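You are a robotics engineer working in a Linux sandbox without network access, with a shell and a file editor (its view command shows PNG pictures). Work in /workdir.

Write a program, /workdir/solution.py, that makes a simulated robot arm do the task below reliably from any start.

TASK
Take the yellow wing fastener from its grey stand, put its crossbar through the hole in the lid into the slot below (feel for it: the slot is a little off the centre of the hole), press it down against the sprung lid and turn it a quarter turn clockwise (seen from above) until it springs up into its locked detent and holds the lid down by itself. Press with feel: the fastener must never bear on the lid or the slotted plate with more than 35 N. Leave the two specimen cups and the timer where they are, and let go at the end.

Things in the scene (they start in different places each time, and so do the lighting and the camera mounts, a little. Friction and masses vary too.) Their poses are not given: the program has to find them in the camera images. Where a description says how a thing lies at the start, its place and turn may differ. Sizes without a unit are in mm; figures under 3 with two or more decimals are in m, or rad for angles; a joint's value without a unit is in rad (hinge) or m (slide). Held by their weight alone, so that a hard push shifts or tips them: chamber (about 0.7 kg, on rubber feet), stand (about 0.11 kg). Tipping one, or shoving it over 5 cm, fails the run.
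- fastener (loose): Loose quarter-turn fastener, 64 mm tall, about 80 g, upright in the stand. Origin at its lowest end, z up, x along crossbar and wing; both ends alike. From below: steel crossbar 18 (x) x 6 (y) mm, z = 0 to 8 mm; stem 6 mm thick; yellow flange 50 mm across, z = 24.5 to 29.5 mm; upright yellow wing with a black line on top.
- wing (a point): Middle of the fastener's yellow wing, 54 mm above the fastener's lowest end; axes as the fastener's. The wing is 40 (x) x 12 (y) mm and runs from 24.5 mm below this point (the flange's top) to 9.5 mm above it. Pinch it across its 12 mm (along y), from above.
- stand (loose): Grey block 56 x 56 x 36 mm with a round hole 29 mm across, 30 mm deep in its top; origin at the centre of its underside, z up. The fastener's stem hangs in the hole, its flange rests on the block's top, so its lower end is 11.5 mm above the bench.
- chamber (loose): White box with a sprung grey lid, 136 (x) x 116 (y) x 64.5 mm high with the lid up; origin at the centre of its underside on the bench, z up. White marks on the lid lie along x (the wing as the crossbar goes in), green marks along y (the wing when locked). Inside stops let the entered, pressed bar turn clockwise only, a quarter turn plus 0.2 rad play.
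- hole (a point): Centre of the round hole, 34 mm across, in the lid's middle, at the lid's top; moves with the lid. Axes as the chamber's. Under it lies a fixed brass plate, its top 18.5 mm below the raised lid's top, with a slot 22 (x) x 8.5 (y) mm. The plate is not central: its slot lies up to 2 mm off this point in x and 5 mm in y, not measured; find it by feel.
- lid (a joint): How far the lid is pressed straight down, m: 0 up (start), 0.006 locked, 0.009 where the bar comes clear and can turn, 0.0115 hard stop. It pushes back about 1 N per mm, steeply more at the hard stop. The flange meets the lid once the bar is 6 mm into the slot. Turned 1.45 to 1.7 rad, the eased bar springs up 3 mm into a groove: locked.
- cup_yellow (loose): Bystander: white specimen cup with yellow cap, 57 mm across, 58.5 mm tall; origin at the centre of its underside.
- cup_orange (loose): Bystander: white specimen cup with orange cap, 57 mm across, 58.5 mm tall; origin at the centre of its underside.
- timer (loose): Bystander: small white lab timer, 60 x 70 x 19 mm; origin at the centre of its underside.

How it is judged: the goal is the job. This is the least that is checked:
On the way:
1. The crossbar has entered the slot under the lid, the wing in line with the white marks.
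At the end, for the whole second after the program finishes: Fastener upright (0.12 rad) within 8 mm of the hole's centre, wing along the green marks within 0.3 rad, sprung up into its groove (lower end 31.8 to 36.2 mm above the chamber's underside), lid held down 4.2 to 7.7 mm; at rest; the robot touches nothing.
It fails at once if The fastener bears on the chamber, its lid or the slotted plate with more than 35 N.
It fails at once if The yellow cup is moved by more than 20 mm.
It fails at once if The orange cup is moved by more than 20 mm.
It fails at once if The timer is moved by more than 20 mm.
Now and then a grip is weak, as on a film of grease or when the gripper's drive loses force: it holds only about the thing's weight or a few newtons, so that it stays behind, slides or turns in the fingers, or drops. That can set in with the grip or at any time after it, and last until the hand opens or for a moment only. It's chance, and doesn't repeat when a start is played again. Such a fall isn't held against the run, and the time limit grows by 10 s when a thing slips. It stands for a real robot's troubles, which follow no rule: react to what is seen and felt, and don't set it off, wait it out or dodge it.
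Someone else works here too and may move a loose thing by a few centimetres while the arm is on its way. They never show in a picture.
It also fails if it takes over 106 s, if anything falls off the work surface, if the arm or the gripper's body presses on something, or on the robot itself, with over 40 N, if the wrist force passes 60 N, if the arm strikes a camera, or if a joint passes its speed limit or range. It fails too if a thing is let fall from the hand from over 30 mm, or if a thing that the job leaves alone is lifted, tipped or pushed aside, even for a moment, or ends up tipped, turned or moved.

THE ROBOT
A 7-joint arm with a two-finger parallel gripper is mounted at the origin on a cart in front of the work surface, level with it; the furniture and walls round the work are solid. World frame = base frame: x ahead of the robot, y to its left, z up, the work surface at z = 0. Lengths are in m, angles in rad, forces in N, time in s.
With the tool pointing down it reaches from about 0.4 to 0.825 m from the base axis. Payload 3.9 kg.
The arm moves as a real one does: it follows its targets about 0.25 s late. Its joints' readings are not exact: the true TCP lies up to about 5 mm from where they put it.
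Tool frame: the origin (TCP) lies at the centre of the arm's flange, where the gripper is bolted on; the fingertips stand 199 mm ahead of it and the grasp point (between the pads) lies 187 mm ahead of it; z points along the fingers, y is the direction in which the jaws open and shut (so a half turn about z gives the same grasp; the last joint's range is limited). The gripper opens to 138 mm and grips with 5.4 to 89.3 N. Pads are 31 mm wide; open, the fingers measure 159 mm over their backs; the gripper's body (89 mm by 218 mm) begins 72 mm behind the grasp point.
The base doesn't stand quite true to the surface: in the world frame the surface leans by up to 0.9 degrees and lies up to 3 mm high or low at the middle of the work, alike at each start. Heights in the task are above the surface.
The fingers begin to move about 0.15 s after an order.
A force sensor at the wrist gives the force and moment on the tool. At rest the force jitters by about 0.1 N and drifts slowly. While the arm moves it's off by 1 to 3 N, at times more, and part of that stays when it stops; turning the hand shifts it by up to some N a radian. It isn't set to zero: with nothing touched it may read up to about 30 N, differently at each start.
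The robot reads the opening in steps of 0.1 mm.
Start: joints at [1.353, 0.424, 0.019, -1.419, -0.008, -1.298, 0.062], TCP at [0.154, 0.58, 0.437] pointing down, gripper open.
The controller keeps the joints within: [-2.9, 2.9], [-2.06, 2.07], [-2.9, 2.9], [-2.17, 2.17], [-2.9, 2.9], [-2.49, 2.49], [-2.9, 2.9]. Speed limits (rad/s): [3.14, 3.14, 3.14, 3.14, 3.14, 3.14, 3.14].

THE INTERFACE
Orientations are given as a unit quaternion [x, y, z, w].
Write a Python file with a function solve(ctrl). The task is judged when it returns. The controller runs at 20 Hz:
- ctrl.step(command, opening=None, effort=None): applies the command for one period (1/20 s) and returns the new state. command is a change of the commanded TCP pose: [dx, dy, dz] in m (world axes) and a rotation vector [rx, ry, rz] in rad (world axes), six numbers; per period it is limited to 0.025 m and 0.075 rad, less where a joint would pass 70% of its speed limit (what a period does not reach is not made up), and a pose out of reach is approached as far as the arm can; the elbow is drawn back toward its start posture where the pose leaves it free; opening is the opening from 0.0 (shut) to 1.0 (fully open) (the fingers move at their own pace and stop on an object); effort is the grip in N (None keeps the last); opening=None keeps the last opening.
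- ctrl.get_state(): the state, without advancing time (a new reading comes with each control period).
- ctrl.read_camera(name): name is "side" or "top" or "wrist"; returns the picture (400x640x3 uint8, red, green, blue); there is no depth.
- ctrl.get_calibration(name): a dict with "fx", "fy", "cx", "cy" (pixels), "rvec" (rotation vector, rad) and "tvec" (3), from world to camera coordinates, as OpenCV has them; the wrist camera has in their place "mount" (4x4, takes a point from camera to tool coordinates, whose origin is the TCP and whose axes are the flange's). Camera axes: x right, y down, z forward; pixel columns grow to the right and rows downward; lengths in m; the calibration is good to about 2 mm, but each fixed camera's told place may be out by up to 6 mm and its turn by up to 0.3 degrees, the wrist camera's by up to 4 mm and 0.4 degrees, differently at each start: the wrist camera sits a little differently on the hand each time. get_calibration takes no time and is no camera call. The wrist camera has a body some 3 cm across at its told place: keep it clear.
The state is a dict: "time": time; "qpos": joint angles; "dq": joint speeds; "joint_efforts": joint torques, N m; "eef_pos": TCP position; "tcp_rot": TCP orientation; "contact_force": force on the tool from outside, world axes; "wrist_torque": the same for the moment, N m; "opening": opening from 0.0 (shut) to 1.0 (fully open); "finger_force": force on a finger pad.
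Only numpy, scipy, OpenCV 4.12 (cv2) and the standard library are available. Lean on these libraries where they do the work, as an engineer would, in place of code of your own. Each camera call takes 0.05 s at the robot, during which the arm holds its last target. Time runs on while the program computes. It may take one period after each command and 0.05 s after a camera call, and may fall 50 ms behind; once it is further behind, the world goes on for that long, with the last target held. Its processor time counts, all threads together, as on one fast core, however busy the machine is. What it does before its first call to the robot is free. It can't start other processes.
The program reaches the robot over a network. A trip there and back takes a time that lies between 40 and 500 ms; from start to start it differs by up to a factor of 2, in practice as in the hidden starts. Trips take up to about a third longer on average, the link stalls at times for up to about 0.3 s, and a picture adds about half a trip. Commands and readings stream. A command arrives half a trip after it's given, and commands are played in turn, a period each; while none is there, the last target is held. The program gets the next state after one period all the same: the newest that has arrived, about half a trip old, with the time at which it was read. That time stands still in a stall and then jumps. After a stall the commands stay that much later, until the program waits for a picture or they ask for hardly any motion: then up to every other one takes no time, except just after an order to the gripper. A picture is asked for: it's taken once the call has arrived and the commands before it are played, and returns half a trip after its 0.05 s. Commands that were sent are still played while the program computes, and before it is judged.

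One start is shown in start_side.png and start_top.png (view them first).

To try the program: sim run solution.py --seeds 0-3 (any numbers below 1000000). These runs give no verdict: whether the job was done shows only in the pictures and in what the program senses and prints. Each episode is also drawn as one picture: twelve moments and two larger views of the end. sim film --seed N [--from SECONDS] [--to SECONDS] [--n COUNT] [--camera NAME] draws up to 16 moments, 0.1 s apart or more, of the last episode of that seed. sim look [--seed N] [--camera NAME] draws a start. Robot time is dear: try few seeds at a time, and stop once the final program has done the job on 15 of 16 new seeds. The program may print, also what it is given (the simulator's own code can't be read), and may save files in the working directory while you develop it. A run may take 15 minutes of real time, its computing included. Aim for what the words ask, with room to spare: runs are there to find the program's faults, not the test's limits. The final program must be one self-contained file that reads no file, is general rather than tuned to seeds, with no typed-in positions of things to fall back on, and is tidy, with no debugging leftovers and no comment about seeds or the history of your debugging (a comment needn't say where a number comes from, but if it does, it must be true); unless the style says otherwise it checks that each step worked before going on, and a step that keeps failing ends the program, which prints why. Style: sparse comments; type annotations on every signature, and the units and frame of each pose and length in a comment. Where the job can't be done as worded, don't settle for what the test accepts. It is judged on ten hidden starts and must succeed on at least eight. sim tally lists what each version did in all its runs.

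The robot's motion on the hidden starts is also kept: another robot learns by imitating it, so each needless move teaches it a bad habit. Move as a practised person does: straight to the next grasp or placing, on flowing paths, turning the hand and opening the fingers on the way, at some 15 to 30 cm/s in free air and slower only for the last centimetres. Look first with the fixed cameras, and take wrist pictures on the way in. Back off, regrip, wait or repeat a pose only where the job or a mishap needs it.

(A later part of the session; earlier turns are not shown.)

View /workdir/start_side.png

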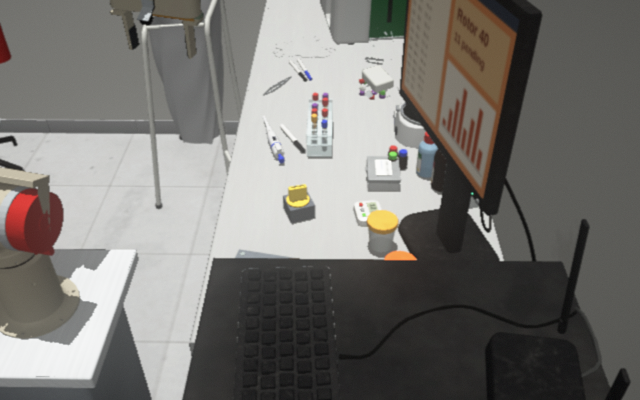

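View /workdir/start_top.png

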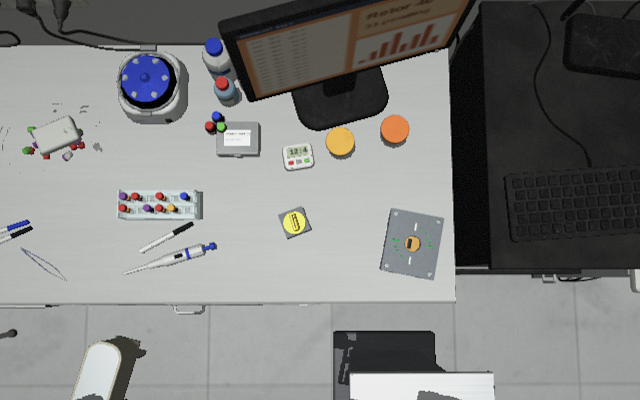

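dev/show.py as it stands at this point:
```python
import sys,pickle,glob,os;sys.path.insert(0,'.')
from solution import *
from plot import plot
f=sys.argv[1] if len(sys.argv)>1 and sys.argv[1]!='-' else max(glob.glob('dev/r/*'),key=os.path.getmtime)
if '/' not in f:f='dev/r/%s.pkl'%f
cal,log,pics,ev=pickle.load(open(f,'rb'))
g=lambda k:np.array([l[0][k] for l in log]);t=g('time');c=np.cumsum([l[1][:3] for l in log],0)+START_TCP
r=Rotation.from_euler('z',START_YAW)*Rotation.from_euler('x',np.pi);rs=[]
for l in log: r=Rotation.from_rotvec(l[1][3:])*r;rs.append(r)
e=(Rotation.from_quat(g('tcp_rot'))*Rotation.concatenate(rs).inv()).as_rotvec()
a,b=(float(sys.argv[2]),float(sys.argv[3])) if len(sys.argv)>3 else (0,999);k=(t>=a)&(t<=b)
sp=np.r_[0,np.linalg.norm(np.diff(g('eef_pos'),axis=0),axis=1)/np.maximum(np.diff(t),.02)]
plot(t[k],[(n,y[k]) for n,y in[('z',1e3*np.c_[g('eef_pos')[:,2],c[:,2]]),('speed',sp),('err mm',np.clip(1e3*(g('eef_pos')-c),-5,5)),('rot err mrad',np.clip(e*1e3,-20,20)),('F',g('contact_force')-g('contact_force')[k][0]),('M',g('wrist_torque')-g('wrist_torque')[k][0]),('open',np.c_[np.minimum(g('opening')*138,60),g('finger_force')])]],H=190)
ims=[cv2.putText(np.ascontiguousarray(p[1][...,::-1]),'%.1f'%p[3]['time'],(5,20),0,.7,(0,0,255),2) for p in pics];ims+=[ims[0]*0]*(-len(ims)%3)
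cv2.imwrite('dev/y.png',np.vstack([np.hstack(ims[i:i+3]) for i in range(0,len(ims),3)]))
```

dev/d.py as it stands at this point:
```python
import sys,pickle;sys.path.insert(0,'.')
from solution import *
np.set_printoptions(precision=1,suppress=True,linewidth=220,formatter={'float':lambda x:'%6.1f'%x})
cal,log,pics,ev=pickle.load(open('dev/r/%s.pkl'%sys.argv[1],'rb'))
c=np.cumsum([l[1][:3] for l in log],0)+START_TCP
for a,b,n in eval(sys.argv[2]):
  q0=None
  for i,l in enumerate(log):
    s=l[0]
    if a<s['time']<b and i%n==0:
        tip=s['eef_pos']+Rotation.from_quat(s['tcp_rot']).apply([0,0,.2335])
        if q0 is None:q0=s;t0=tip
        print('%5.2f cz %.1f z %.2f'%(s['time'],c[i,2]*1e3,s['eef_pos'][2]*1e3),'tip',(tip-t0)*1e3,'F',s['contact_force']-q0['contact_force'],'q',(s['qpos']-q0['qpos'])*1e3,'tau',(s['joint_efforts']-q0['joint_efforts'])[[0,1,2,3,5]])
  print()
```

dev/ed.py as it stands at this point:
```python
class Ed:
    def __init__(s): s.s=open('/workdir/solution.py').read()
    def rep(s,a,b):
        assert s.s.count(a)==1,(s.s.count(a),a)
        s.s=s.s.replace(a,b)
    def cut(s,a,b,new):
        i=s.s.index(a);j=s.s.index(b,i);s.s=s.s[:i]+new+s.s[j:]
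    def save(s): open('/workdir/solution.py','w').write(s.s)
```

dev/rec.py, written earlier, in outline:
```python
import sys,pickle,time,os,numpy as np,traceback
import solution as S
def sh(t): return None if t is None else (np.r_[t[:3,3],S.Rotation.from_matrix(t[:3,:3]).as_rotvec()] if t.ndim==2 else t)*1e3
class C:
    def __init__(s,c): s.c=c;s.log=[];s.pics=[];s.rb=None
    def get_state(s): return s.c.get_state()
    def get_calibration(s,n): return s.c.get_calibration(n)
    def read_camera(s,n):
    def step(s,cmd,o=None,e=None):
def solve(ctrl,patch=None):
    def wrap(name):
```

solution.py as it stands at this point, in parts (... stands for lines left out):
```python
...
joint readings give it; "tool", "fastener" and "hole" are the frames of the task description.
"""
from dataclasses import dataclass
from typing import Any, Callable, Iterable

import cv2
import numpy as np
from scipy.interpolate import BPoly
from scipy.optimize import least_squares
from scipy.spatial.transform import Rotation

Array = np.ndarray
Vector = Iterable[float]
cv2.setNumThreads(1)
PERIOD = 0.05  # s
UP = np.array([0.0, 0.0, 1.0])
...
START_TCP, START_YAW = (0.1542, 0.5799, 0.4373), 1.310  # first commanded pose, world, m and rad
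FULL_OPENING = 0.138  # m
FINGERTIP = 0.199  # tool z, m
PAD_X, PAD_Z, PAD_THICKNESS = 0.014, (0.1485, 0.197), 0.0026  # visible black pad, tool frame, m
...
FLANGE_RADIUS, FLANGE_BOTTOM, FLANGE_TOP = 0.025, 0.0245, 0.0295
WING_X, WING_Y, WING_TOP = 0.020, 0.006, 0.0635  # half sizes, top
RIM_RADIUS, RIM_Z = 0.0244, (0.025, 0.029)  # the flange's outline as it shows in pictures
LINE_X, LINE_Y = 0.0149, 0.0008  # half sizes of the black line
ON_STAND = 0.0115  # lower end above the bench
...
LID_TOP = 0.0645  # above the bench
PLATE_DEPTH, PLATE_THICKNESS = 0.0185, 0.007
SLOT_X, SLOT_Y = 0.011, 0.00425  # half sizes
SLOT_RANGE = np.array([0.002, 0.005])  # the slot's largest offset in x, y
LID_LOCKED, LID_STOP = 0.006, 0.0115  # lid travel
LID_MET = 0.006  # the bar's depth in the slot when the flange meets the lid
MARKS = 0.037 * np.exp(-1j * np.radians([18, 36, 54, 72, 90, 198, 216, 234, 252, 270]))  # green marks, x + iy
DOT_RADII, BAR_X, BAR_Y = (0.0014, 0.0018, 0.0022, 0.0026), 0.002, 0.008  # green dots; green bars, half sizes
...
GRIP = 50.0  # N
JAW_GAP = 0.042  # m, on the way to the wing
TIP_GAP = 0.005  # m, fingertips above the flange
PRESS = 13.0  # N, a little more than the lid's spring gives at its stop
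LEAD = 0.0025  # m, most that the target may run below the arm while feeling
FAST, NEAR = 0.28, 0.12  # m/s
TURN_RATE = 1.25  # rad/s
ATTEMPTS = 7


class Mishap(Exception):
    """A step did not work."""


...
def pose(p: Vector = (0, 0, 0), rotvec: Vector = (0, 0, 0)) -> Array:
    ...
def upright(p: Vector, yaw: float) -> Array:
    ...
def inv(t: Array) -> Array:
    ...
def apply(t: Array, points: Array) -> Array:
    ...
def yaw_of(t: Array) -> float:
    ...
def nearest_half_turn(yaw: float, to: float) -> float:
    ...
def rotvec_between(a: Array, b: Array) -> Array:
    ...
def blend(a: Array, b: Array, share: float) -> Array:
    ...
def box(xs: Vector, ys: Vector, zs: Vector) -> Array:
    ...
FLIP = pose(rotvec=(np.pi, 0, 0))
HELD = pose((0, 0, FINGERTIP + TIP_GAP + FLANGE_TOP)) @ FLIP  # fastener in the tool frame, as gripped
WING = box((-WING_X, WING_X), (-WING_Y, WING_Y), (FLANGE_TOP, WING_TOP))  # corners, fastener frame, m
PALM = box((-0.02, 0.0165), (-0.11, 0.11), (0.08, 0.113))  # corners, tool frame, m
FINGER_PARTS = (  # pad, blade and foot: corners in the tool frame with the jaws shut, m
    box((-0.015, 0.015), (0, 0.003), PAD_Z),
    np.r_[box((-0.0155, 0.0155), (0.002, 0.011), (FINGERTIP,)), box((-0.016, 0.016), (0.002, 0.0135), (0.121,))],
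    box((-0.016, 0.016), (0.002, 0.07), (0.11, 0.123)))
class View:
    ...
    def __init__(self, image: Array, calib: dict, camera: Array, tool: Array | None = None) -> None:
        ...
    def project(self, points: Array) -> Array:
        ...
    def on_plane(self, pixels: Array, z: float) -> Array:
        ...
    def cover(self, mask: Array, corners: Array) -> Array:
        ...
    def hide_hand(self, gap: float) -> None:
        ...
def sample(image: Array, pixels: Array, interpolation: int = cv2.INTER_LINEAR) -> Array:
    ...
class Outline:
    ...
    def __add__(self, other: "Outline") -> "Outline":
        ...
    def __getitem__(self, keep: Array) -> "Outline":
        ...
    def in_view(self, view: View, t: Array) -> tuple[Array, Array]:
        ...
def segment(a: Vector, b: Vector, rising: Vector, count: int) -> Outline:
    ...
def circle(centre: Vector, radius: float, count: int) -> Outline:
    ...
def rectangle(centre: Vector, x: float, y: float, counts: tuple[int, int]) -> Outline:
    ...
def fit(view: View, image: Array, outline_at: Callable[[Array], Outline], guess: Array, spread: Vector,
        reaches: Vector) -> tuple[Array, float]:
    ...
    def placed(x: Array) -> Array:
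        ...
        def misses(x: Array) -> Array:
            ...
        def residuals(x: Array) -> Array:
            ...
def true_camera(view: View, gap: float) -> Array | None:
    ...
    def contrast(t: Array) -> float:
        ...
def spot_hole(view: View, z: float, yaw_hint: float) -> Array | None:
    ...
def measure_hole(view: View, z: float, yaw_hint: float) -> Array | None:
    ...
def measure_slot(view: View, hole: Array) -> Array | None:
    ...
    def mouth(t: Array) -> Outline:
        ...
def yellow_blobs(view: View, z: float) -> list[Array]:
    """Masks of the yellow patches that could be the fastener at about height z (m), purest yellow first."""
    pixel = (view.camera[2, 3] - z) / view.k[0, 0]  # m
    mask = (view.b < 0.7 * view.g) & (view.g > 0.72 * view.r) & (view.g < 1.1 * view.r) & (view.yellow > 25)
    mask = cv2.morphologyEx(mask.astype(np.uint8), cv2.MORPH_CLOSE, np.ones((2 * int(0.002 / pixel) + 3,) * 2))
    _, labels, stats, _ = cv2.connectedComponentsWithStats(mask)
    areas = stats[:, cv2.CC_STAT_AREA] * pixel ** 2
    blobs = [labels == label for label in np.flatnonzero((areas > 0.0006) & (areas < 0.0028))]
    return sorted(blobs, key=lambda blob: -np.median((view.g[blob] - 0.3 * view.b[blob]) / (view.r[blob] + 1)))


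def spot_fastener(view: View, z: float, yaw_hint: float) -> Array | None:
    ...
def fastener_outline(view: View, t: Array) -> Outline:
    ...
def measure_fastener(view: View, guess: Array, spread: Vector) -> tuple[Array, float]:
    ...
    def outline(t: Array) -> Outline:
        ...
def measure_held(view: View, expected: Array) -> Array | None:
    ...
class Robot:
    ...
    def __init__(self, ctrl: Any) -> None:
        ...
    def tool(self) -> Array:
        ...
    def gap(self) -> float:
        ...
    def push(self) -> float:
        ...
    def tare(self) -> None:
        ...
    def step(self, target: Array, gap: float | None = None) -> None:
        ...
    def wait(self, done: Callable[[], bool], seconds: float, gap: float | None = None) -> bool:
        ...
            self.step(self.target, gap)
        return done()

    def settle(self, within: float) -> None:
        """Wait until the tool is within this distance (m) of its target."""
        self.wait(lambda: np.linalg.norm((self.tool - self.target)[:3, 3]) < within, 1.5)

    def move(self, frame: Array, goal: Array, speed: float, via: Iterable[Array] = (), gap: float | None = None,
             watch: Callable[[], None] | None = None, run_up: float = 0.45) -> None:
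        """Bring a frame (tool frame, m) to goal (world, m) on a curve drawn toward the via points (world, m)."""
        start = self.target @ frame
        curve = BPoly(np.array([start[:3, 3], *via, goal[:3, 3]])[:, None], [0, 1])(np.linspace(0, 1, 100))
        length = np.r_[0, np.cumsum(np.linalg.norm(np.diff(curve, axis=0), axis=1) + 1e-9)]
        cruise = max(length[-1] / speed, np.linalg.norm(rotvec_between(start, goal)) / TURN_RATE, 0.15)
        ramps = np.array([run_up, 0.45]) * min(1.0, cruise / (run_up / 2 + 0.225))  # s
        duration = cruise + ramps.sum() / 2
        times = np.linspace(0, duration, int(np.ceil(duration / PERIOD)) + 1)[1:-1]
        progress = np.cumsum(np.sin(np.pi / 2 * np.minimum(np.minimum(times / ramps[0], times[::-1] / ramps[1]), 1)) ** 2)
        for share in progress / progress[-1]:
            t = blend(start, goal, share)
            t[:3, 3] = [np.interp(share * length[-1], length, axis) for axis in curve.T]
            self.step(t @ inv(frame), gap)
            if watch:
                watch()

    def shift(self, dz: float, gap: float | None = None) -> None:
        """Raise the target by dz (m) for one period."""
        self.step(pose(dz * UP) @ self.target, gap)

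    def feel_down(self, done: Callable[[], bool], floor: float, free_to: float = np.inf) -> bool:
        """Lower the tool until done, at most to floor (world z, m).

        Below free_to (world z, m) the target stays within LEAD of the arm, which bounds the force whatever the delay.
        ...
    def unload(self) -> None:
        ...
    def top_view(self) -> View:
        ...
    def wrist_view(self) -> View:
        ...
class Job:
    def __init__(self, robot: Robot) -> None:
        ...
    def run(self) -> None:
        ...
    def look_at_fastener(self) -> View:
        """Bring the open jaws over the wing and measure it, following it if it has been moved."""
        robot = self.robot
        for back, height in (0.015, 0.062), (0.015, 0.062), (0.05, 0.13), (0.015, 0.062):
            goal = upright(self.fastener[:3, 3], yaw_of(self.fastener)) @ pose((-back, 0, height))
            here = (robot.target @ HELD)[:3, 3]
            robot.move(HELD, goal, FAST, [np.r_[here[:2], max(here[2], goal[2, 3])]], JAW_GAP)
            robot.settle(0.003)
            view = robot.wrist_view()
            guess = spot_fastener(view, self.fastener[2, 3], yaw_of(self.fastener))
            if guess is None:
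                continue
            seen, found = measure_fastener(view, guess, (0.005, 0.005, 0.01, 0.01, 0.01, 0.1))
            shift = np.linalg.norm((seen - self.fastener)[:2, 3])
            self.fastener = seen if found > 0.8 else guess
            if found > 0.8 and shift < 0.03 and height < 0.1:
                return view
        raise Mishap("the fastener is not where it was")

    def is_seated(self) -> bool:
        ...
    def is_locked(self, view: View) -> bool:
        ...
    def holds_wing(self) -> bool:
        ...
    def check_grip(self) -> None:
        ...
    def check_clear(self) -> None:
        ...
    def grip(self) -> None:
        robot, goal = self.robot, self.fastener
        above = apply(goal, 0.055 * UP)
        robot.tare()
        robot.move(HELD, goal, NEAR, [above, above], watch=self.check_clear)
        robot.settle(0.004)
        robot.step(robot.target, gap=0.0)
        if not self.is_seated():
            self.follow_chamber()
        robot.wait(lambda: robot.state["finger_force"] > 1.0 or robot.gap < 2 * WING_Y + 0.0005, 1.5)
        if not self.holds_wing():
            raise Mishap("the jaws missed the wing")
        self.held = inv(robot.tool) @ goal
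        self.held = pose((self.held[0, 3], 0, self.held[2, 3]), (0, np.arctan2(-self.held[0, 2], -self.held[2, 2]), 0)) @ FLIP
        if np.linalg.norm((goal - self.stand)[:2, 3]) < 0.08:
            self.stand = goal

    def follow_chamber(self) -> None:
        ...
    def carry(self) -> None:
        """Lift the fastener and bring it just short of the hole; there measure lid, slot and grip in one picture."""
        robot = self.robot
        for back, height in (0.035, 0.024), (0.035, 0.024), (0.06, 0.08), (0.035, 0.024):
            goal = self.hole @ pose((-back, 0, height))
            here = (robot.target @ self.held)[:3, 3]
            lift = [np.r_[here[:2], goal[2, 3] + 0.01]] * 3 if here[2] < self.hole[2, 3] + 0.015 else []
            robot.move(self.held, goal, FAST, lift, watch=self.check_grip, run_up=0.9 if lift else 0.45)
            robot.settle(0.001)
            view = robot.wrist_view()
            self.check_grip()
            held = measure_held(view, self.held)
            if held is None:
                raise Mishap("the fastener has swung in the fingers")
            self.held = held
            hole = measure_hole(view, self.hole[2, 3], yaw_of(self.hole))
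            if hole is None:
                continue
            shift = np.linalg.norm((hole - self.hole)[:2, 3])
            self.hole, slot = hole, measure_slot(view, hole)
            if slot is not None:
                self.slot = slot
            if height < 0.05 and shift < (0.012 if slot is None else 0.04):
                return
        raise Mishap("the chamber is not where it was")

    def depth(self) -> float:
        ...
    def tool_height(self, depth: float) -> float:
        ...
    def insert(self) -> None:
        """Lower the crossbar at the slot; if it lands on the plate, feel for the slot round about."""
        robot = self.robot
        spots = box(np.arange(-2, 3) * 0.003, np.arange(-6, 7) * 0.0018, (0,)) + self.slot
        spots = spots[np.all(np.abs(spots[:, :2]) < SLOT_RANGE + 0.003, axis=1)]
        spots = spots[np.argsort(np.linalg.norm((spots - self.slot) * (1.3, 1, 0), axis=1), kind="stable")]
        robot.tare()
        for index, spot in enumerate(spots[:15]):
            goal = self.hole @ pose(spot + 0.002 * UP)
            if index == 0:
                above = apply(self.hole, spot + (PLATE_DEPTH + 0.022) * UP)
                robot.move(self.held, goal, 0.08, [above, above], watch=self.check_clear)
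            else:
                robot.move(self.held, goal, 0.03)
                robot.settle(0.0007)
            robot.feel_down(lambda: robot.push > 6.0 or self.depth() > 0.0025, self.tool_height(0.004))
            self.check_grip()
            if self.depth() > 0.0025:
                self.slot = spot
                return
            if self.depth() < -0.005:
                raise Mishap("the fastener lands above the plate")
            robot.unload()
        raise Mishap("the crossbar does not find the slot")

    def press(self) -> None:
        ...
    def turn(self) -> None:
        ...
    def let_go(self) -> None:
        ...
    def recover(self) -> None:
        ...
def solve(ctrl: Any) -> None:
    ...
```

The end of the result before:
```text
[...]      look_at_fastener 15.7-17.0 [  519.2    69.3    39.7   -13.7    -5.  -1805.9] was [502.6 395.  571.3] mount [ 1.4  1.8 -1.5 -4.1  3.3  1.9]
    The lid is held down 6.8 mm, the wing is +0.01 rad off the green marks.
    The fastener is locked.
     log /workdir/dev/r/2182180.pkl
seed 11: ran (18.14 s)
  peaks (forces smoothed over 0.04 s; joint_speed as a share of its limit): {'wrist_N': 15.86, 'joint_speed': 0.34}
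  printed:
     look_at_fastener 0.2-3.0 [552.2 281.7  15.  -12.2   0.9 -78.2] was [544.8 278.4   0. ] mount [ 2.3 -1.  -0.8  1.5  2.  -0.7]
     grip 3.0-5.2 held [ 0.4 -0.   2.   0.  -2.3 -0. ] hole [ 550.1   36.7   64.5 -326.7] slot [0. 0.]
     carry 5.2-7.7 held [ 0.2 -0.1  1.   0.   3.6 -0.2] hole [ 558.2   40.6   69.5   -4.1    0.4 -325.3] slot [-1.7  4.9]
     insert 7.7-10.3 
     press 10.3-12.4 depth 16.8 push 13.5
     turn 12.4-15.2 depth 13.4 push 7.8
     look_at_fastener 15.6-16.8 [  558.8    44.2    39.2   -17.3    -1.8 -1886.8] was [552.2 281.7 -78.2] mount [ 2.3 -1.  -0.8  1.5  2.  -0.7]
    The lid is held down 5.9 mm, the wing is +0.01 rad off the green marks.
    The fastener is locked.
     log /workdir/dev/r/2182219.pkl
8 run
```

```bash
cd /workdir; python3 dev/show.py 2182072; python3 dev/d.py 2182072 "[(4.6,7,1)]" | cut -c1-85; sim film --seed 8 --from 5 --to 7.5 --n 12 --camera side; ls pics | tail -30; cp dev/z.png dev/z8.png;  python3 dev/show.py 2182128
```

View /workdir/pics/film_7_8.png

View /workdir/dev/y.png

```text
 4.62 cz 248.0 z 253.40 tip [   0.0    0.0    0.0] F [   0.0    0.0    0.0] q [   0.0
 4.67 cz 248.0 z 251.96 tip [  -0.3   -0.2   -1.4] F [  -0.1    0.6    0.4] q [  -1.5
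 4.72 cz 248.0 z 250.74 tip [  -0.1   -0.2   -2.7] F [  -0.1    0.4   -0.1] q [  -3.2
 5.06 cz 248.0 z 247.36 tip [  -0.3   -0.5   -6.0] F [  -0.1    0.3    0.4] q [ -13.6
 5.12 cz 248.0 z 247.14 tip [  -0.3   -0.5   -6.3] F [  -0.1    0.4    0.3] q [ -14.5
 5.16 cz 248.0 z 247.15 tip [  -0.2   -0.5   -6.2] F [   0.4    0.3    0.9] q [ -15.0
 5.22 cz 248.1 z 247.10 tip [  -0.1   -0.5   -6.3] F [   0.1    0.3    1.8] q [ -15.4
 5.25 cz 248.5 z 247.09 tip [  -0.2   -0.5   -6.3] F [  -0.1    0.2    2.2] q [ -15.6
 5.31 cz 249.4 z 247.10 tip [  -0.2   -0.5   -6.3] F [  -0.1    0.3    2.4] q [ -16.2
 5.36 cz 250.9 z 247.06 tip [  -0.1   -0.4   -6.3] F [  -0.5   -0.1    2.6] q [ -16.8
 5.41 cz 253.2 z 246.56 tip [  -0.0   -0.4   -6.8] F [   0.1   -0.1    0.9] q [ -17.6
 5.47 cz 256.5 z 245.98 tip [  -0.1   -0.4   -7.4] F [   0.2    0.4    0.6] q [ -18.8
 5.50 cz 260.8 z 245.94 tip [  -0.1   -0.4   -7.4] F [   0.2    0.3    1.1] q [ -19.5
 5.55 cz 266.3 z 245.73 tip [  -0.1   -0.4   -7.7] F [   0.2    0.5    1.0] q [ -20.7
 5.59 cz 272.9 z 245.49 tip [  -0.1   -0.4   -7.9] F [   0.1    0.5    0.5] q [ -21.8
 5.66 cz 280.6 z 245.96 tip [  -0.2   -0.4   -7.4] F [  -0.1   -0.0   -0.9] q [ -23.7
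 5.72 cz 289.5 z 247.81 tip [  -0.2   -0.4   -5.6] F [  -0.1    0.3   -1.2] q [ -25.5
 5.75 cz 299.5 z 249.28 tip [  -0.1   -0.4   -4.1] F [  -0.4   -0.0   -1.0] q [ -26.6
 5.80 cz 310.3 z 251.99 tip [  -0.3   -0.5   -1.4] F [   1.2    1.7   -0.6] q [ -28.4
 5.87 cz 320.9 z 256.53 tip [  -2.3   -1.9    3.1] F [  -0.3    0.1   -0.7] q [ -31.0
 5.92 cz 326.2 z 260.92 tip [  -4.0   -2.9    7.6] F [  -0.5   -0.5   -0.6] q [ -33.4
 5.96 cz 327.7 z 265.97 tip [  -4.7   -3.4   12.6] F [   0.0   -0.2   -1.6] q [ -35.5
 6.01 cz 328.1 z 273.47 tip [  -4.8   -3.4   20.1] F [   0.2    0.3   -0.6] q [ -38.2
 6.06 cz 328.0 z 282.05 tip [  -3.8   -2.9   28.7] F [  -0.9   -1.1   -0.5] q [ -41.3

picture: /workdir/pics/part_0_8.png
film_14_10.png
film_14_11.png
film_14_4.png
film_14_5.png
film_14_6.png
film_14_7.png
film_14_8.png
film_14_9.png
film_1_0.png
film_2_0.png
film_3_1.png
film_4_0.png
film_5_3.png
film_6_3.png
look_1.png
look_2.png
look_3.png
look_4.png
look_5.png
part_0_8.png
```

```text
The path /workdir/pics/film_7_8.png does not exist. Please provide a valid path.
```

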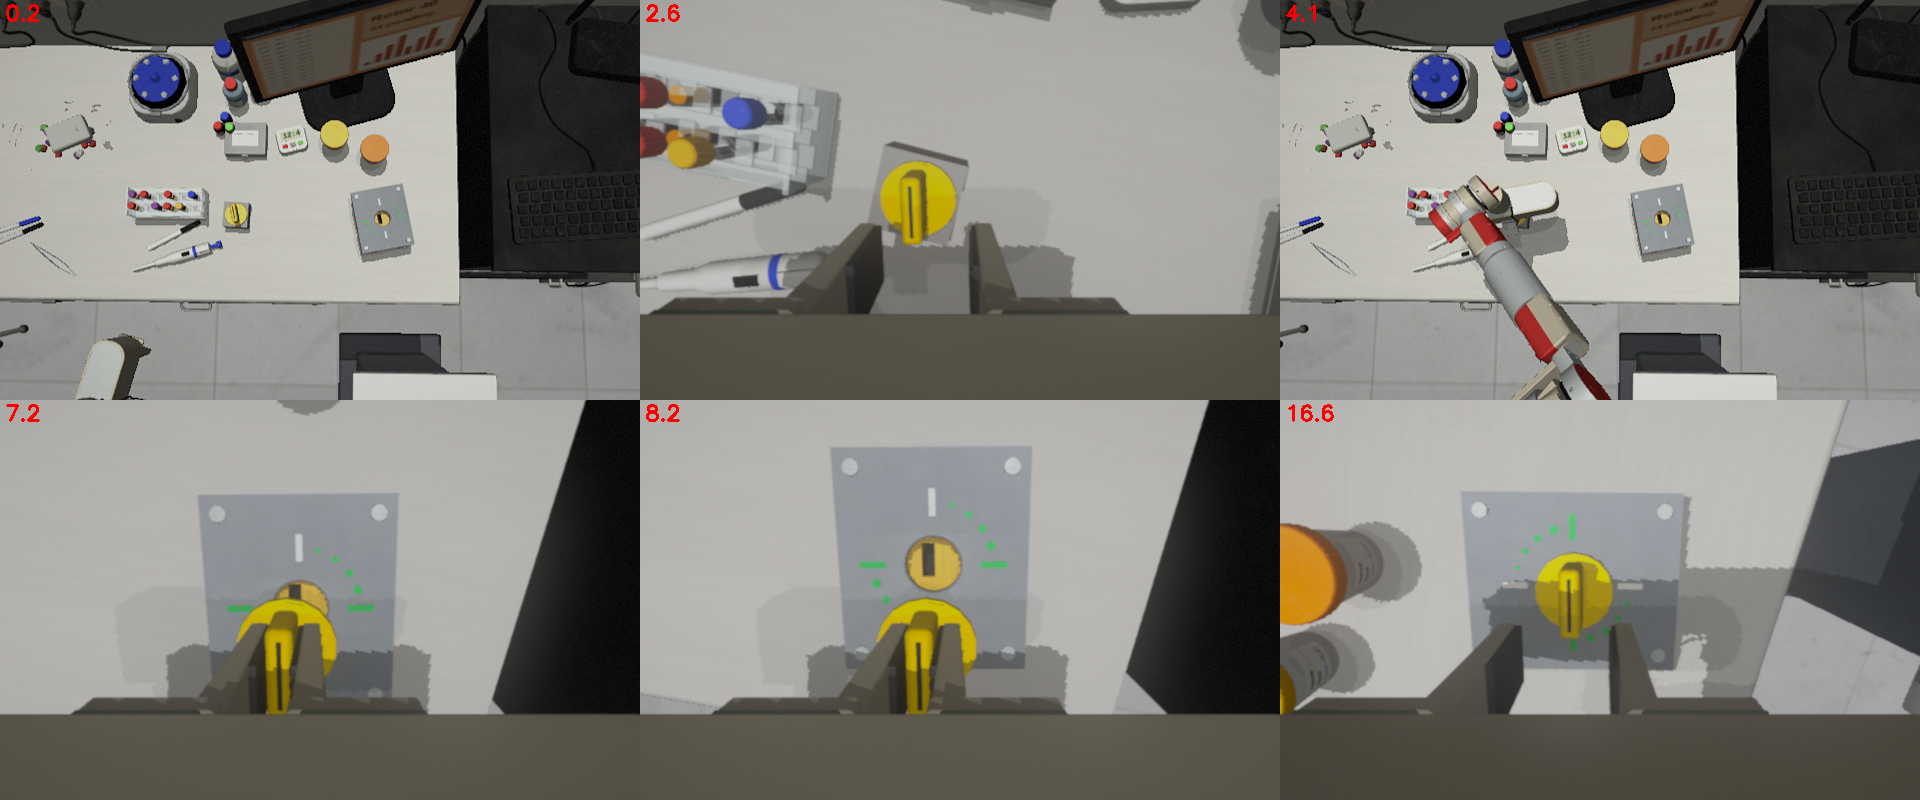

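View /workdir/pics/film_14_8.png

View /workdir/dev/z8.png

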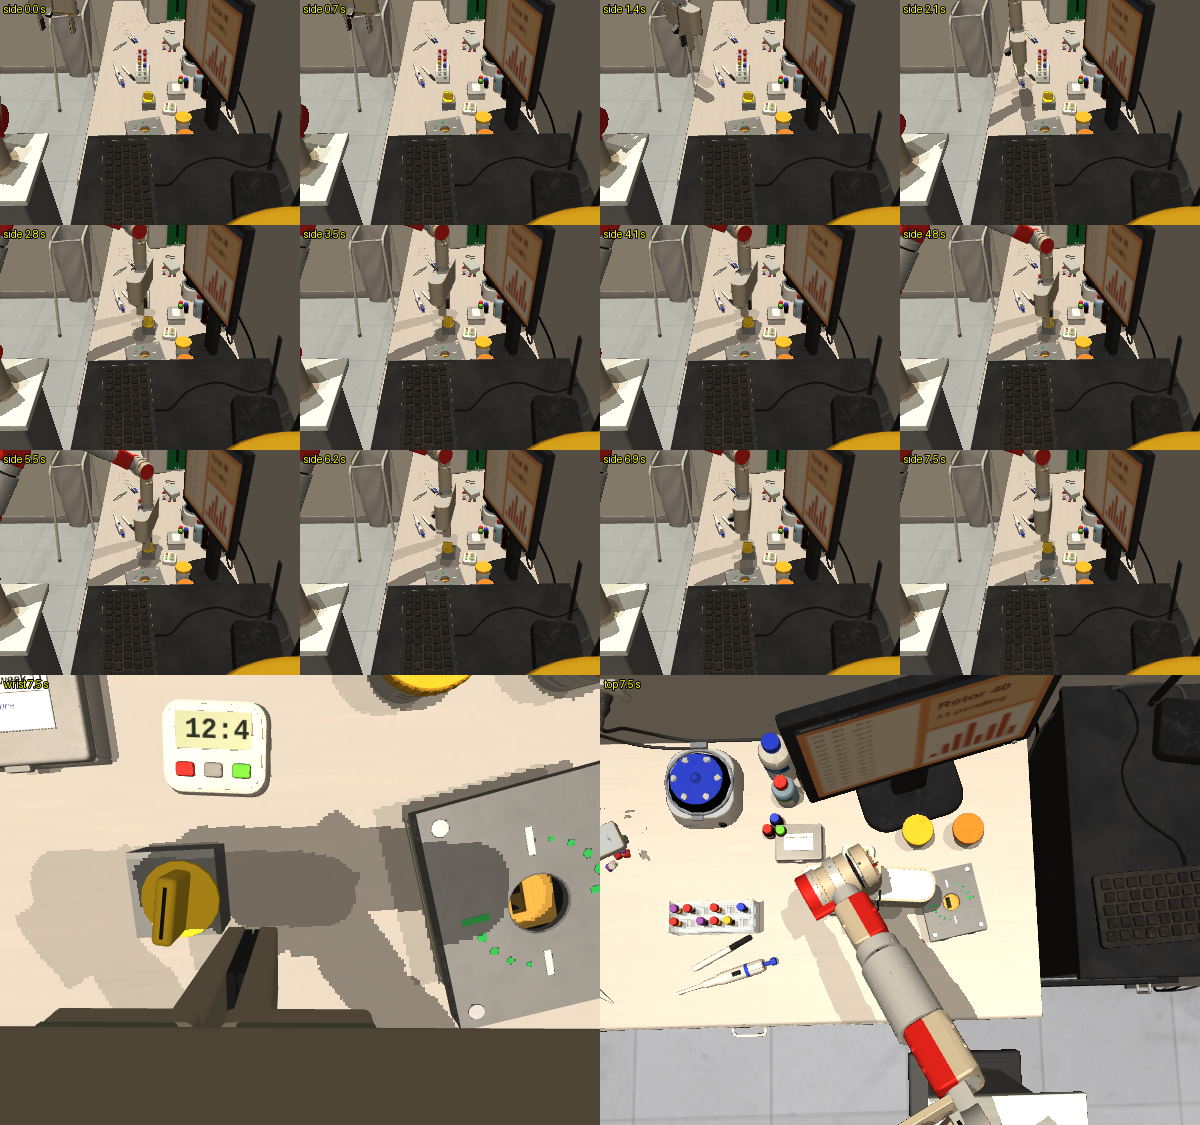

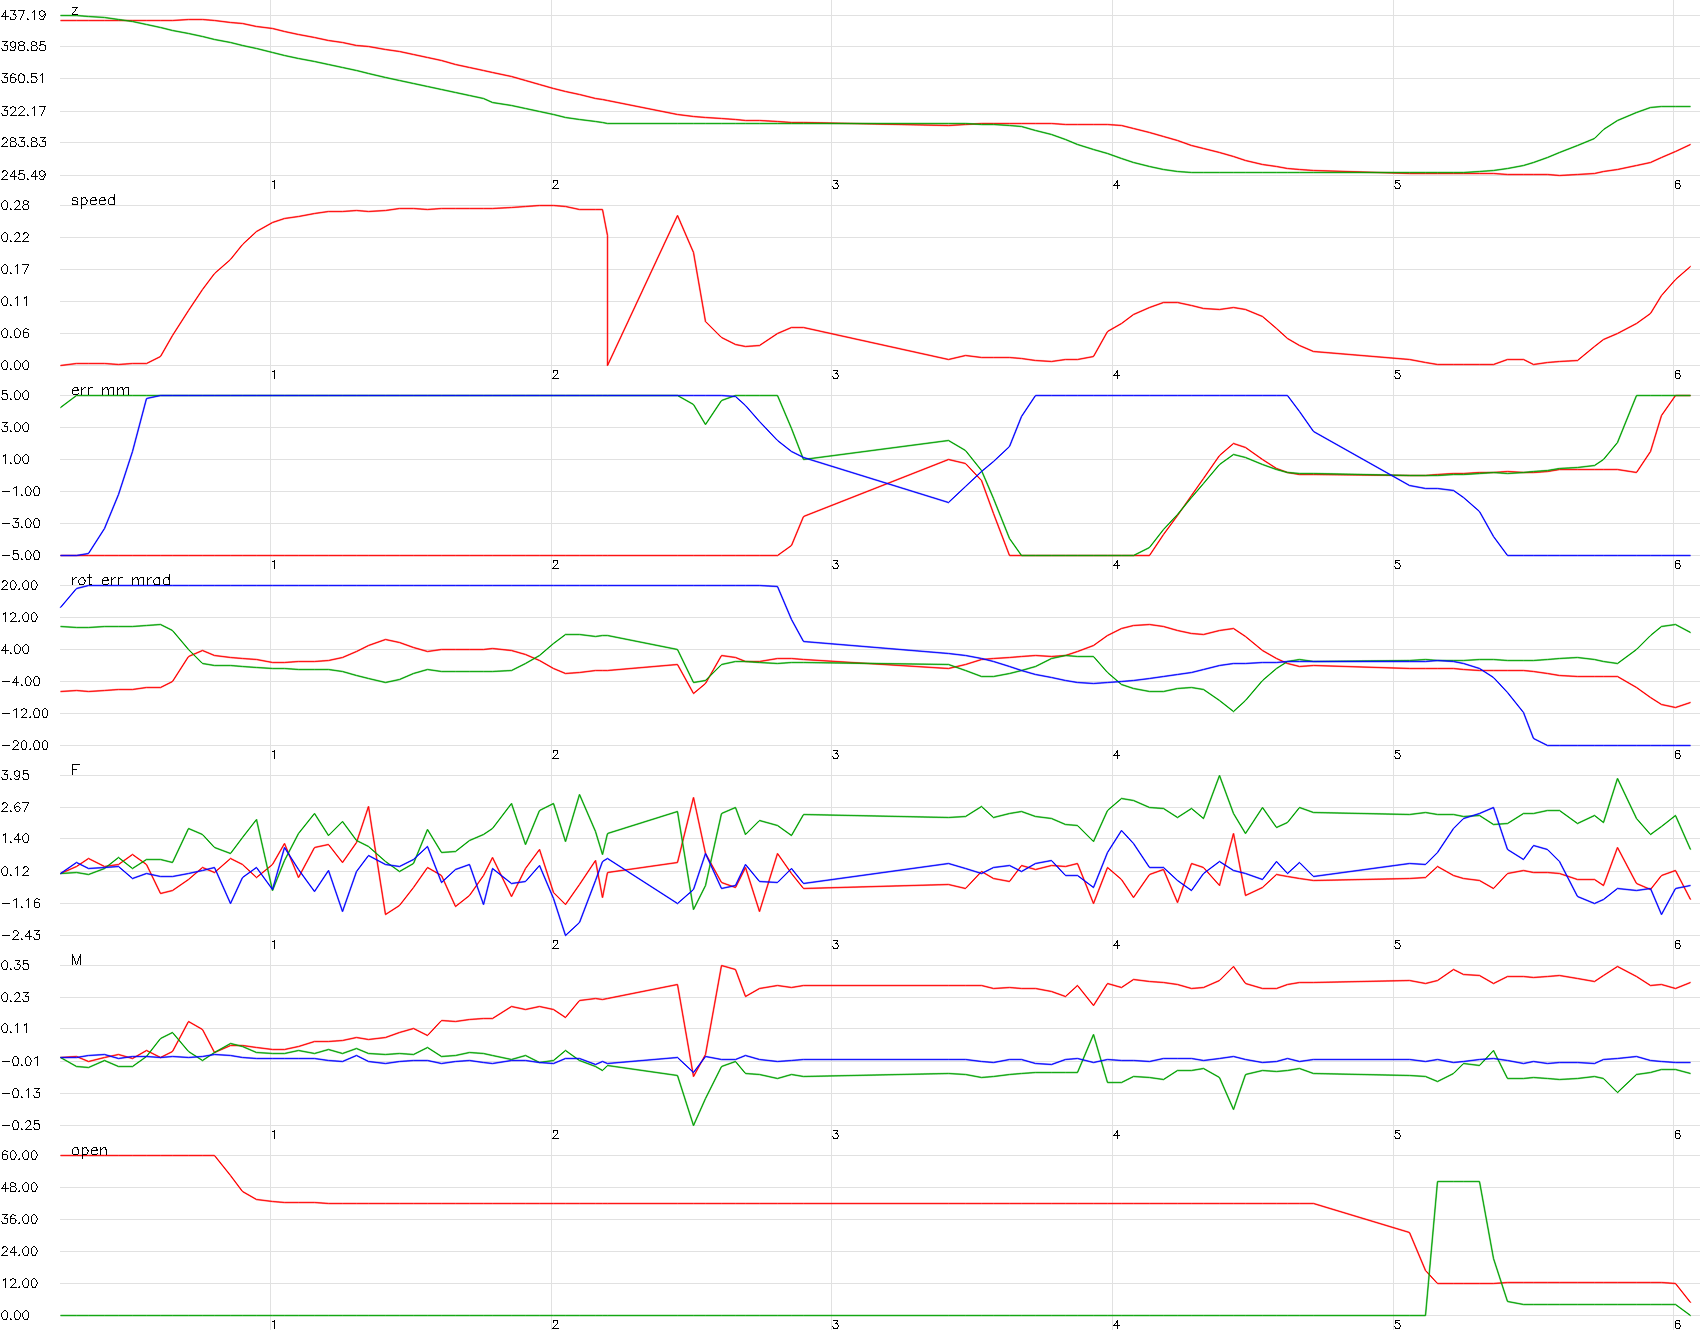

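```bash
cd /workdir; cat > dev/dev.py <<'E'
import sys,pickle,glob;sys.path.insert(0,'.')
from solution import *
np.set_printoptions(linewidth=220,formatter={'float':lambda x:'%5.1f'%x})
for f in sorted(glob.glob('dev/r/*'))[-int(sys.argv[1]):]:
    cal,log,pics,ev=pickle.load(open(f,'rb'));E={}
    for e in ev:E.setdefault(e[0],e[1:])
    if 'press' not in E: continue
    t=np.array([l[0]['time'] for l in log]);tip=np.array([l[0]['eef_pos']+Rotation.from_quat(l[0]['tcp_rot']).apply([0,0,.2335]) for l in log])*1e3
    F=np.array([l[0]['contact_force'] for l in log])
    def prof(a,b,ref,hs):
        k=(t>=a)&(t<=b);p=tip[k]-ref;o=np.argsort(p[:,2]);return np.array([np.hypot(np.interp(h,p[o,2],p[o,0]),np.interp(h,p[o,2],p[o,1])) for h in hs])
    r=tip[np.searchsorted(t,E['grip'][1])];r2=tip[np.searchsorted(t,E['insert'][1])]
    k=(t>E['turn'][0])&(t<E['turn'][1]);f0=F[np.searchsorted(t,E['insert'][0])]
    print(f[-11:],'down',prof(*E['grip'],r,[40,30,20,10]),'lift',prof(E['carry'][0],E['carry'][0]+1.3,r,[5,10,15,20,25,35,45]),'ins',prof(*E['insert'],r2,[25,21,17,13,9,5,2.5]),'turn',np.abs(tip[k]-r2)[:,:2].max(0),np.abs(F[k]-f0).max(0))
E
python3 dev/dev.py 9
```

```text
2180605.pkl down [  0.8   3.9   5.7   1.3] lift [  0.6   1.8   4.2   5.5   5.3   3.8   2.2] ins [  1.0   1.8   5.3   4.6   0.8   0.0   0.0] turn [  0.8   1.9] [  3.5   1.4  22.4]
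2181442.pkl down [  2.1   0.7   5.0   2.8] lift [  7.1   6.9   6.0   5.3   4.9   5.3   6.1] ins [  0.8   3.3   5.2   4.1   0.8   0.2   0.2] turn [  1.3   2.6] [  4.0   1.3  20.5]
2181464.pkl down [  2.5   2.0   5.5   2.2] lift [  6.9   7.0   6.3   5.3   4.6   4.5   5.4] ins [  0.7   3.3   5.3   4.4   1.1   0.4   0.2] turn [  2.4   2.2] [  3.0   1.4  22.4]
2181521.pkl down [  0.4   3.1   5.9   2.0] lift [  1.0   4.5   5.9   6.0   5.7   3.9   2.8] ins [  1.1   1.1   4.4   5.1   1.6   0.0   0.0] turn [  3.4   1.5] [  2.5   1.3  17.8]
2181532.pkl down [  1.8   1.8   4.9   2.4] lift [  3.9   5.3   6.0   5.6   4.8   3.2   3.0] ins [  0.9   1.5   4.2   3.5   2.1   0.3   0.0] turn [  1.6   1.5] [  2.2   1.6  19.1]
2182128.pkl down [  0.4   5.5   4.6   0.3] lift [  3.6   5.5   5.8   5.5   4.9   3.3   1.8] ins [  1.2   4.3   4.9   3.3   0.9   0.3   0.2] turn [  2.0   1.9] [  3.2   1.8  20.0]
2182180.pkl down [  2.0   3.0   5.5   0.7] lift [  6.1   7.5   6.7   5.5   4.3   1.8   0.7] ins [  1.2   1.5   4.7   4.8   1.1   0.0   0.0] turn [  2.5   2.4] [  3.1   1.4  17.9]
2182219.pkl down [  1.7   3.5   3.7   1.0] lift [  0.1   3.3   5.2   5.5   5.1   3.3   1.8] ins [  1.5   0.7   4.0   5.1   1.5   0.0   0.0] turn [  2.8   1.8] [  3.4   2.0  17.8]
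```

```bash
cd /workdir; cat > dev/e3.py <<'E'
from ed import Ed
e=Ed()
e.cut("    def move(self","    def shift(self",'''    def move(self, frame: Array, goal: Array, speed: float, via: Iterable[Array] = (), gap: float | None = None,
             watch: Callable[[], None] | None = None, run_up: float = RAMP) -> None:
        """Bring a frame (tool frame, m) to goal (world, m) on a curve drawn toward the via poses (world, m)."""
        start = self.target @ frame
        knots = np.array([np.r_[t[:3, 3], rotvec_between(start, t)] for t in (start, *via, goal)])
        curve = BPoly(knots[:, None], [0, 1])(np.linspace(0, 1, 100))
        steps = np.linalg.norm(np.diff(curve, axis=0).reshape(-1, 2, 3), axis=2) / (speed, TURN_RATE)
        clock = np.r_[0, np.cumsum(steps.max(1) + 1e-9)]  # s, at full speed
        cruise = max(clock[-1], 0.2)
        ramps = np.array([run_up, RAMP]) * min(1.0, 2 * cruise / (run_up + RAMP))  # s
        duration = cruise + ramps.sum() / 2
        times = np.linspace(0, duration, int(np.ceil(duration / PERIOD)) + 1)[1:-1]
        pace = np.sin(np.pi / 2 * np.minimum(np.minimum(times / ramps[0], times[::-1] / ramps[1]), 1)) ** 2
        for point in make_interp_spline(clock, curve, k=1)(np.cumsum(pace) / pace.sum() * clock[-1]):
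            t = pose(rotvec=point[3:]) @ start
            t[:3, 3] = point[:3]
            self.step(t @ inv(frame), gap)
            if watch:
                watch()

''')
e.rep("import BPoly","import BPoly, make_interp_spline")
e.rep("ATTEMPTS = 7","RAMP = 0.45  # s, to speed up or slow down\nATTEMPTS = 7")
e.rep("def inv(t",'''def at_height(t: Array, z: float) -> Array:
    """Pose t (world, m) moved straight up or down to height z (m)."""
    return pose((z - t[2, 3]) * UP) @ t


def inv(t''')
e.rep('''            here = (robot.target @ HELD)[:3, 3]
            robot.move(HELD, goal, FAST, [np.r_[here[:2], max(here[2], goal[2, 3])]], JAW_GAP)''','''            here = robot.target @ HELD
            robot.move(HELD, goal, FAST, [at_height(here, goal[2, 3])] if here[2, 3] < goal[2, 3] else [], JAW_GAP)''')
e.rep("above = apply(goal, 0.055 * UP)","above = goal @ pose(0.055 * UP)")
e.rep("for back, height in (0.035, 0.024), (0.035, 0.024), (0.06, 0.08), (0.035, 0.024):","for back, height in (0.033, 0.035), (0.033, 0.035), (0.06, 0.08), (0.033, 0.035):")
e.rep('''            here = (robot.target @ self.held)[:3, 3]
            lift = [np.r_[here[:2], goal[2, 3] + 0.01]] * 3 if here[2] < self.hole[2, 3] + 0.015 else []''','''            here = robot.target @ self.held
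            lift = [at_height(here, goal[2, 3])] * 3 if here[2, 3] < self.hole[2, 3] + 0.015 else []''')
e.rep("run_up=0.9 if lift else 0.45","run_up=1.1 if lift else RAMP")
e.rep('''                above = apply(self.hole, spot + (PLATE_DEPTH + 0.022) * UP)
                robot.move(self.held, goal, 0.08, [above, above], watch=self.check_clear)''','''                above = goal @ pose((PLATE_DEPTH + 0.028) * UP)
                robot.move(self.held, goal, 0.09, [above] * 3, watch=self.check_clear)''')
e.rep("view.g > 0.72 * view.r","view.g > 0.64 * view.r")
e.save()
E
python3 dev/e3.py
cat > dev/drop.py <<'E'
import sys;sys.path.insert(0,'/workdir/dev')
import rec,numpy as np
def patch(S,c):
    st=c.step;k={'n':0}
    def rc(self):
        r=self.robot;k['n']=None
        mid=(self.stand[:3,3]+self.hole[:3,3])/2
        r.move(S.HELD,S.upright((mid[0]-.01,mid[1],.16),0),S.FAST,gap=.12);r.settle(.001);r.wrist_view();raise S.Mishap('test')
    S.Job.recover=rc
    def cg(self):
        if k['n'] is None: return
        r=self.robot;d=np.linalg.norm((r.target@self.held-self.stand)[:2,3]);frac=.25+.6*(self.stand[0,3]*1e4%1)
        if d>frac*np.linalg.norm((self.hole-self.stand)[:2,3]): r.step(r.target,.016);k['n']+=1
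        if k['n']>2: raise S.Mishap('dropped %.2f'%frac)
    S.Job.check_grip=cg
def solve(ctrl): rec.solve(ctrl,patch)
E
sim run dev/drop.py --seeds 12-17 | grep -e seed -e Mish -e log -e Err| grep -v drawn
cat > dev/last.py <<'E'
import sys,pickle,glob,cv2,numpy as np
ims=[np.ascontiguousarray(pickle.load(open(f,'rb'))[2][-1][1][...,::-1]) for f in sorted(glob.glob('dev/r/*'))[-int(sys.argv[1]):]];ims+=[ims[0]*0]*(-len(ims)%3)
cv2.imwrite('dev/y.png',np.vstack([np.hstack(ims[i:i+3]) for i in range(0,len(ims),3)]))
E
python3 dev/last.py 6
```

View /workdir/dev/y.png

```text
seed 12: ran (9.34 s)
    Mishap at 6.5 s: dropped 0.52.
     log /workdir/dev/r/2184542.pkl
seed 13: ran (8.93 s)
    Mishap at 5.9 s: dropped 0.75.
     log /workdir/dev/r/2184534.pkl
seed 14: ran (9.67 s)
    Mishap at 6.5 s: dropped 0.29.
     log /workdir/dev/r/2184553.pkl
seed 15: ran (8.94 s)
    Mishap at 5.9 s: dropped 0.45.
     log /workdir/dev/r/2184626.pkl
seed 16: ran (10.17 s)
    Mishap at 6.7 s: dropped 0.72.
     log /workdir/dev/r/2184845.pkl
seed 17: ran (9.19 s)
    Mishap at 5.9 s: dropped 0.26.
     log /workdir/dev/r/2184784.pkl
```

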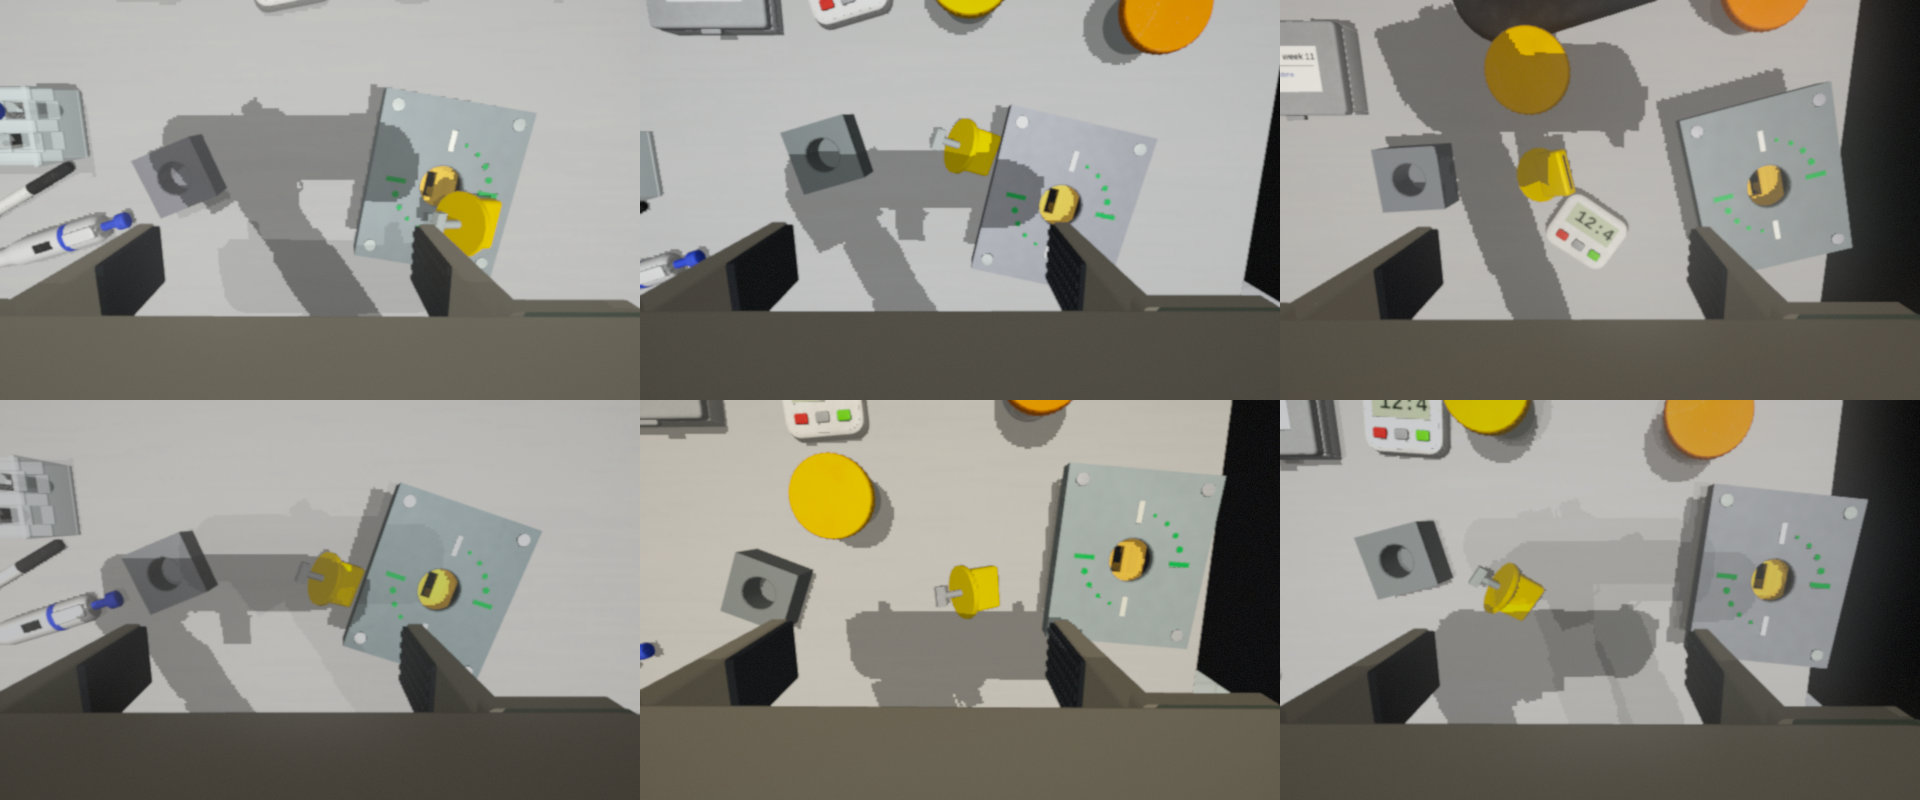

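```bash
cd /workdir; cat > dev/q.py <<'E'
import sys,pickle,glob;sys.path.insert(0,'.')
from solution import *
np.set_printoptions(precision=2,suppress=True,linewidth=200)
Q=[];P=[]
for f in sorted(glob.glob('dev/r/*')):
    cal,log,pics,ev=pickle.load(open(f,'rb'));g=lambda k:np.array([l[0][k] for l in log]);q=g('qpos');p=g('eef_pos');i=q[:,3].argmin();ff=g('finger_force')
    print(f[-11:],'q4min %.2f at r %.3f z %.3f'%(q[i,3],np.hypot(*p[i,:2]),p[i,2]),'q7',q[:,6].min().round(2),q[:,6].max().round(2),'weak',((ff>.5)&(ff<40)).sum(),'trip',np.round([b['time']-a['time'] for _,_,a,b in pics],2));Q+=list(q[:,3]);P+=list(p)
Q=np.array(Q);P=np.array(P);k=(P[:,2]<.36);r=np.hypot(P[:,0],P[:,1]);A=lambda r,z:np.c_[r*0+1,r**2,r,z,z*z]
c=np.linalg.lstsq(A(r,P[:,2])[k],np.cos(Q[k]),rcond=None)[0]
for z in(.21,.27,.335):rr=np.array([.34,.36,.38,.4,.42]);print(z,-np.arccos(A(rr,rr*0+z)@c))
E
python3 dev/q.py
```

```text
2176172.pkl q4min -1.77 at r 0.522 z 0.321 q7 0.06 2.05 weak 1 trip [0.18 0.28 0.26 0.31]
2179468.pkl q4min -2.08 at r 0.392 z 0.327 q7 0.06 0.81 weak 0 trip [0.22 0.33 0.32 0.32]
2180605.pkl q4min -2.09 at r 0.389 z 0.321 q7 0.06 1.57 weak 0 trip [0.22 0.33 0.32 0.34 0.33]
2181442.pkl q4min -1.95 at r 0.438 z 0.322 q7 -0.24 2.06 weak 0 trip [0.14 0.23 0.42 0.22 0.21]
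2181464.pkl q4min -2.01 at r 0.410 z 0.322 q7 -0.01 2.05 weak 0 trip [0.17 0.25 0.28 0.24 0.22]
2181521.pkl q4min -1.88 at r 0.476 z 0.321 q7 0.06 1.92 weak 0 trip [0.18 0.38 0.23 0.26 0.44]
2181532.pkl q4min -1.87 at r 0.484 z 0.321 q7 0.06 1.75 weak 0 trip [0.18 0.46 0.27 0.25 0.45]
2182072.pkl q4min -1.58 at r 0.566 z 0.368 q7 0.06 0.79 weak 14 trip [0.19 0.48 0.3 ]
2182128.pkl q4min -1.97 at r 0.443 z 0.327 q7 0.02 1.55 weak 0 trip [0.16 0.23 0.21 0.22 0.22 0.22]
2182180.pkl q4min -1.84 at r 0.489 z 0.322 q7 0.06 1.93 weak 0 trip [0.16 0.32 0.25 0.47 0.34]
2182219.pkl q4min -1.78 at r 0.519 z 0.320 q7 0.06 1.96 weak 0 trip [0.18 0.23 0.41 0.24 0.28]
2184534.pkl q4min -1.81 at r 0.496 z 0.335 q7 0.06 0.58 weak 0 trip [0.15 0.21 0.22 0.3 ]
2184542.pkl q4min -1.72 at r 0.533 z 0.339 q7 0.06 0.51 weak 0 trip [0.18 0.38 0.28 0.27]
2184553.pkl q4min -1.56 at r 0.574 z 0.377 q7 0.06 0.31 weak 0 trip [0.23 0.35 0.33 0.34]
2184626.pkl q4min -1.74 at r 0.523 z 0.340 q7 -0.03 0.58 weak 0 trip [0.19 0.28 0.28 0.48]
2184784.pkl q4min -1.72 at r 0.537 z 0.337 q7 0.06 0.6 weak 0 trip [0.17 0.26 0.27 0.39]
2184845.pkl q4min -1.81 at r 0.497 z 0.335 q7 0.03 0.3 weak 1 trip [0.16 0.27 0.22 0.38]
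0.21 [-2.3  -2.26 -2.21 -2.16 -2.11]
0.27 [-2.26 -2.21 -2.16 -2.12 -2.07]
0.335 [-2.17 -2.13 -2.08 -2.04 -1.99]
```

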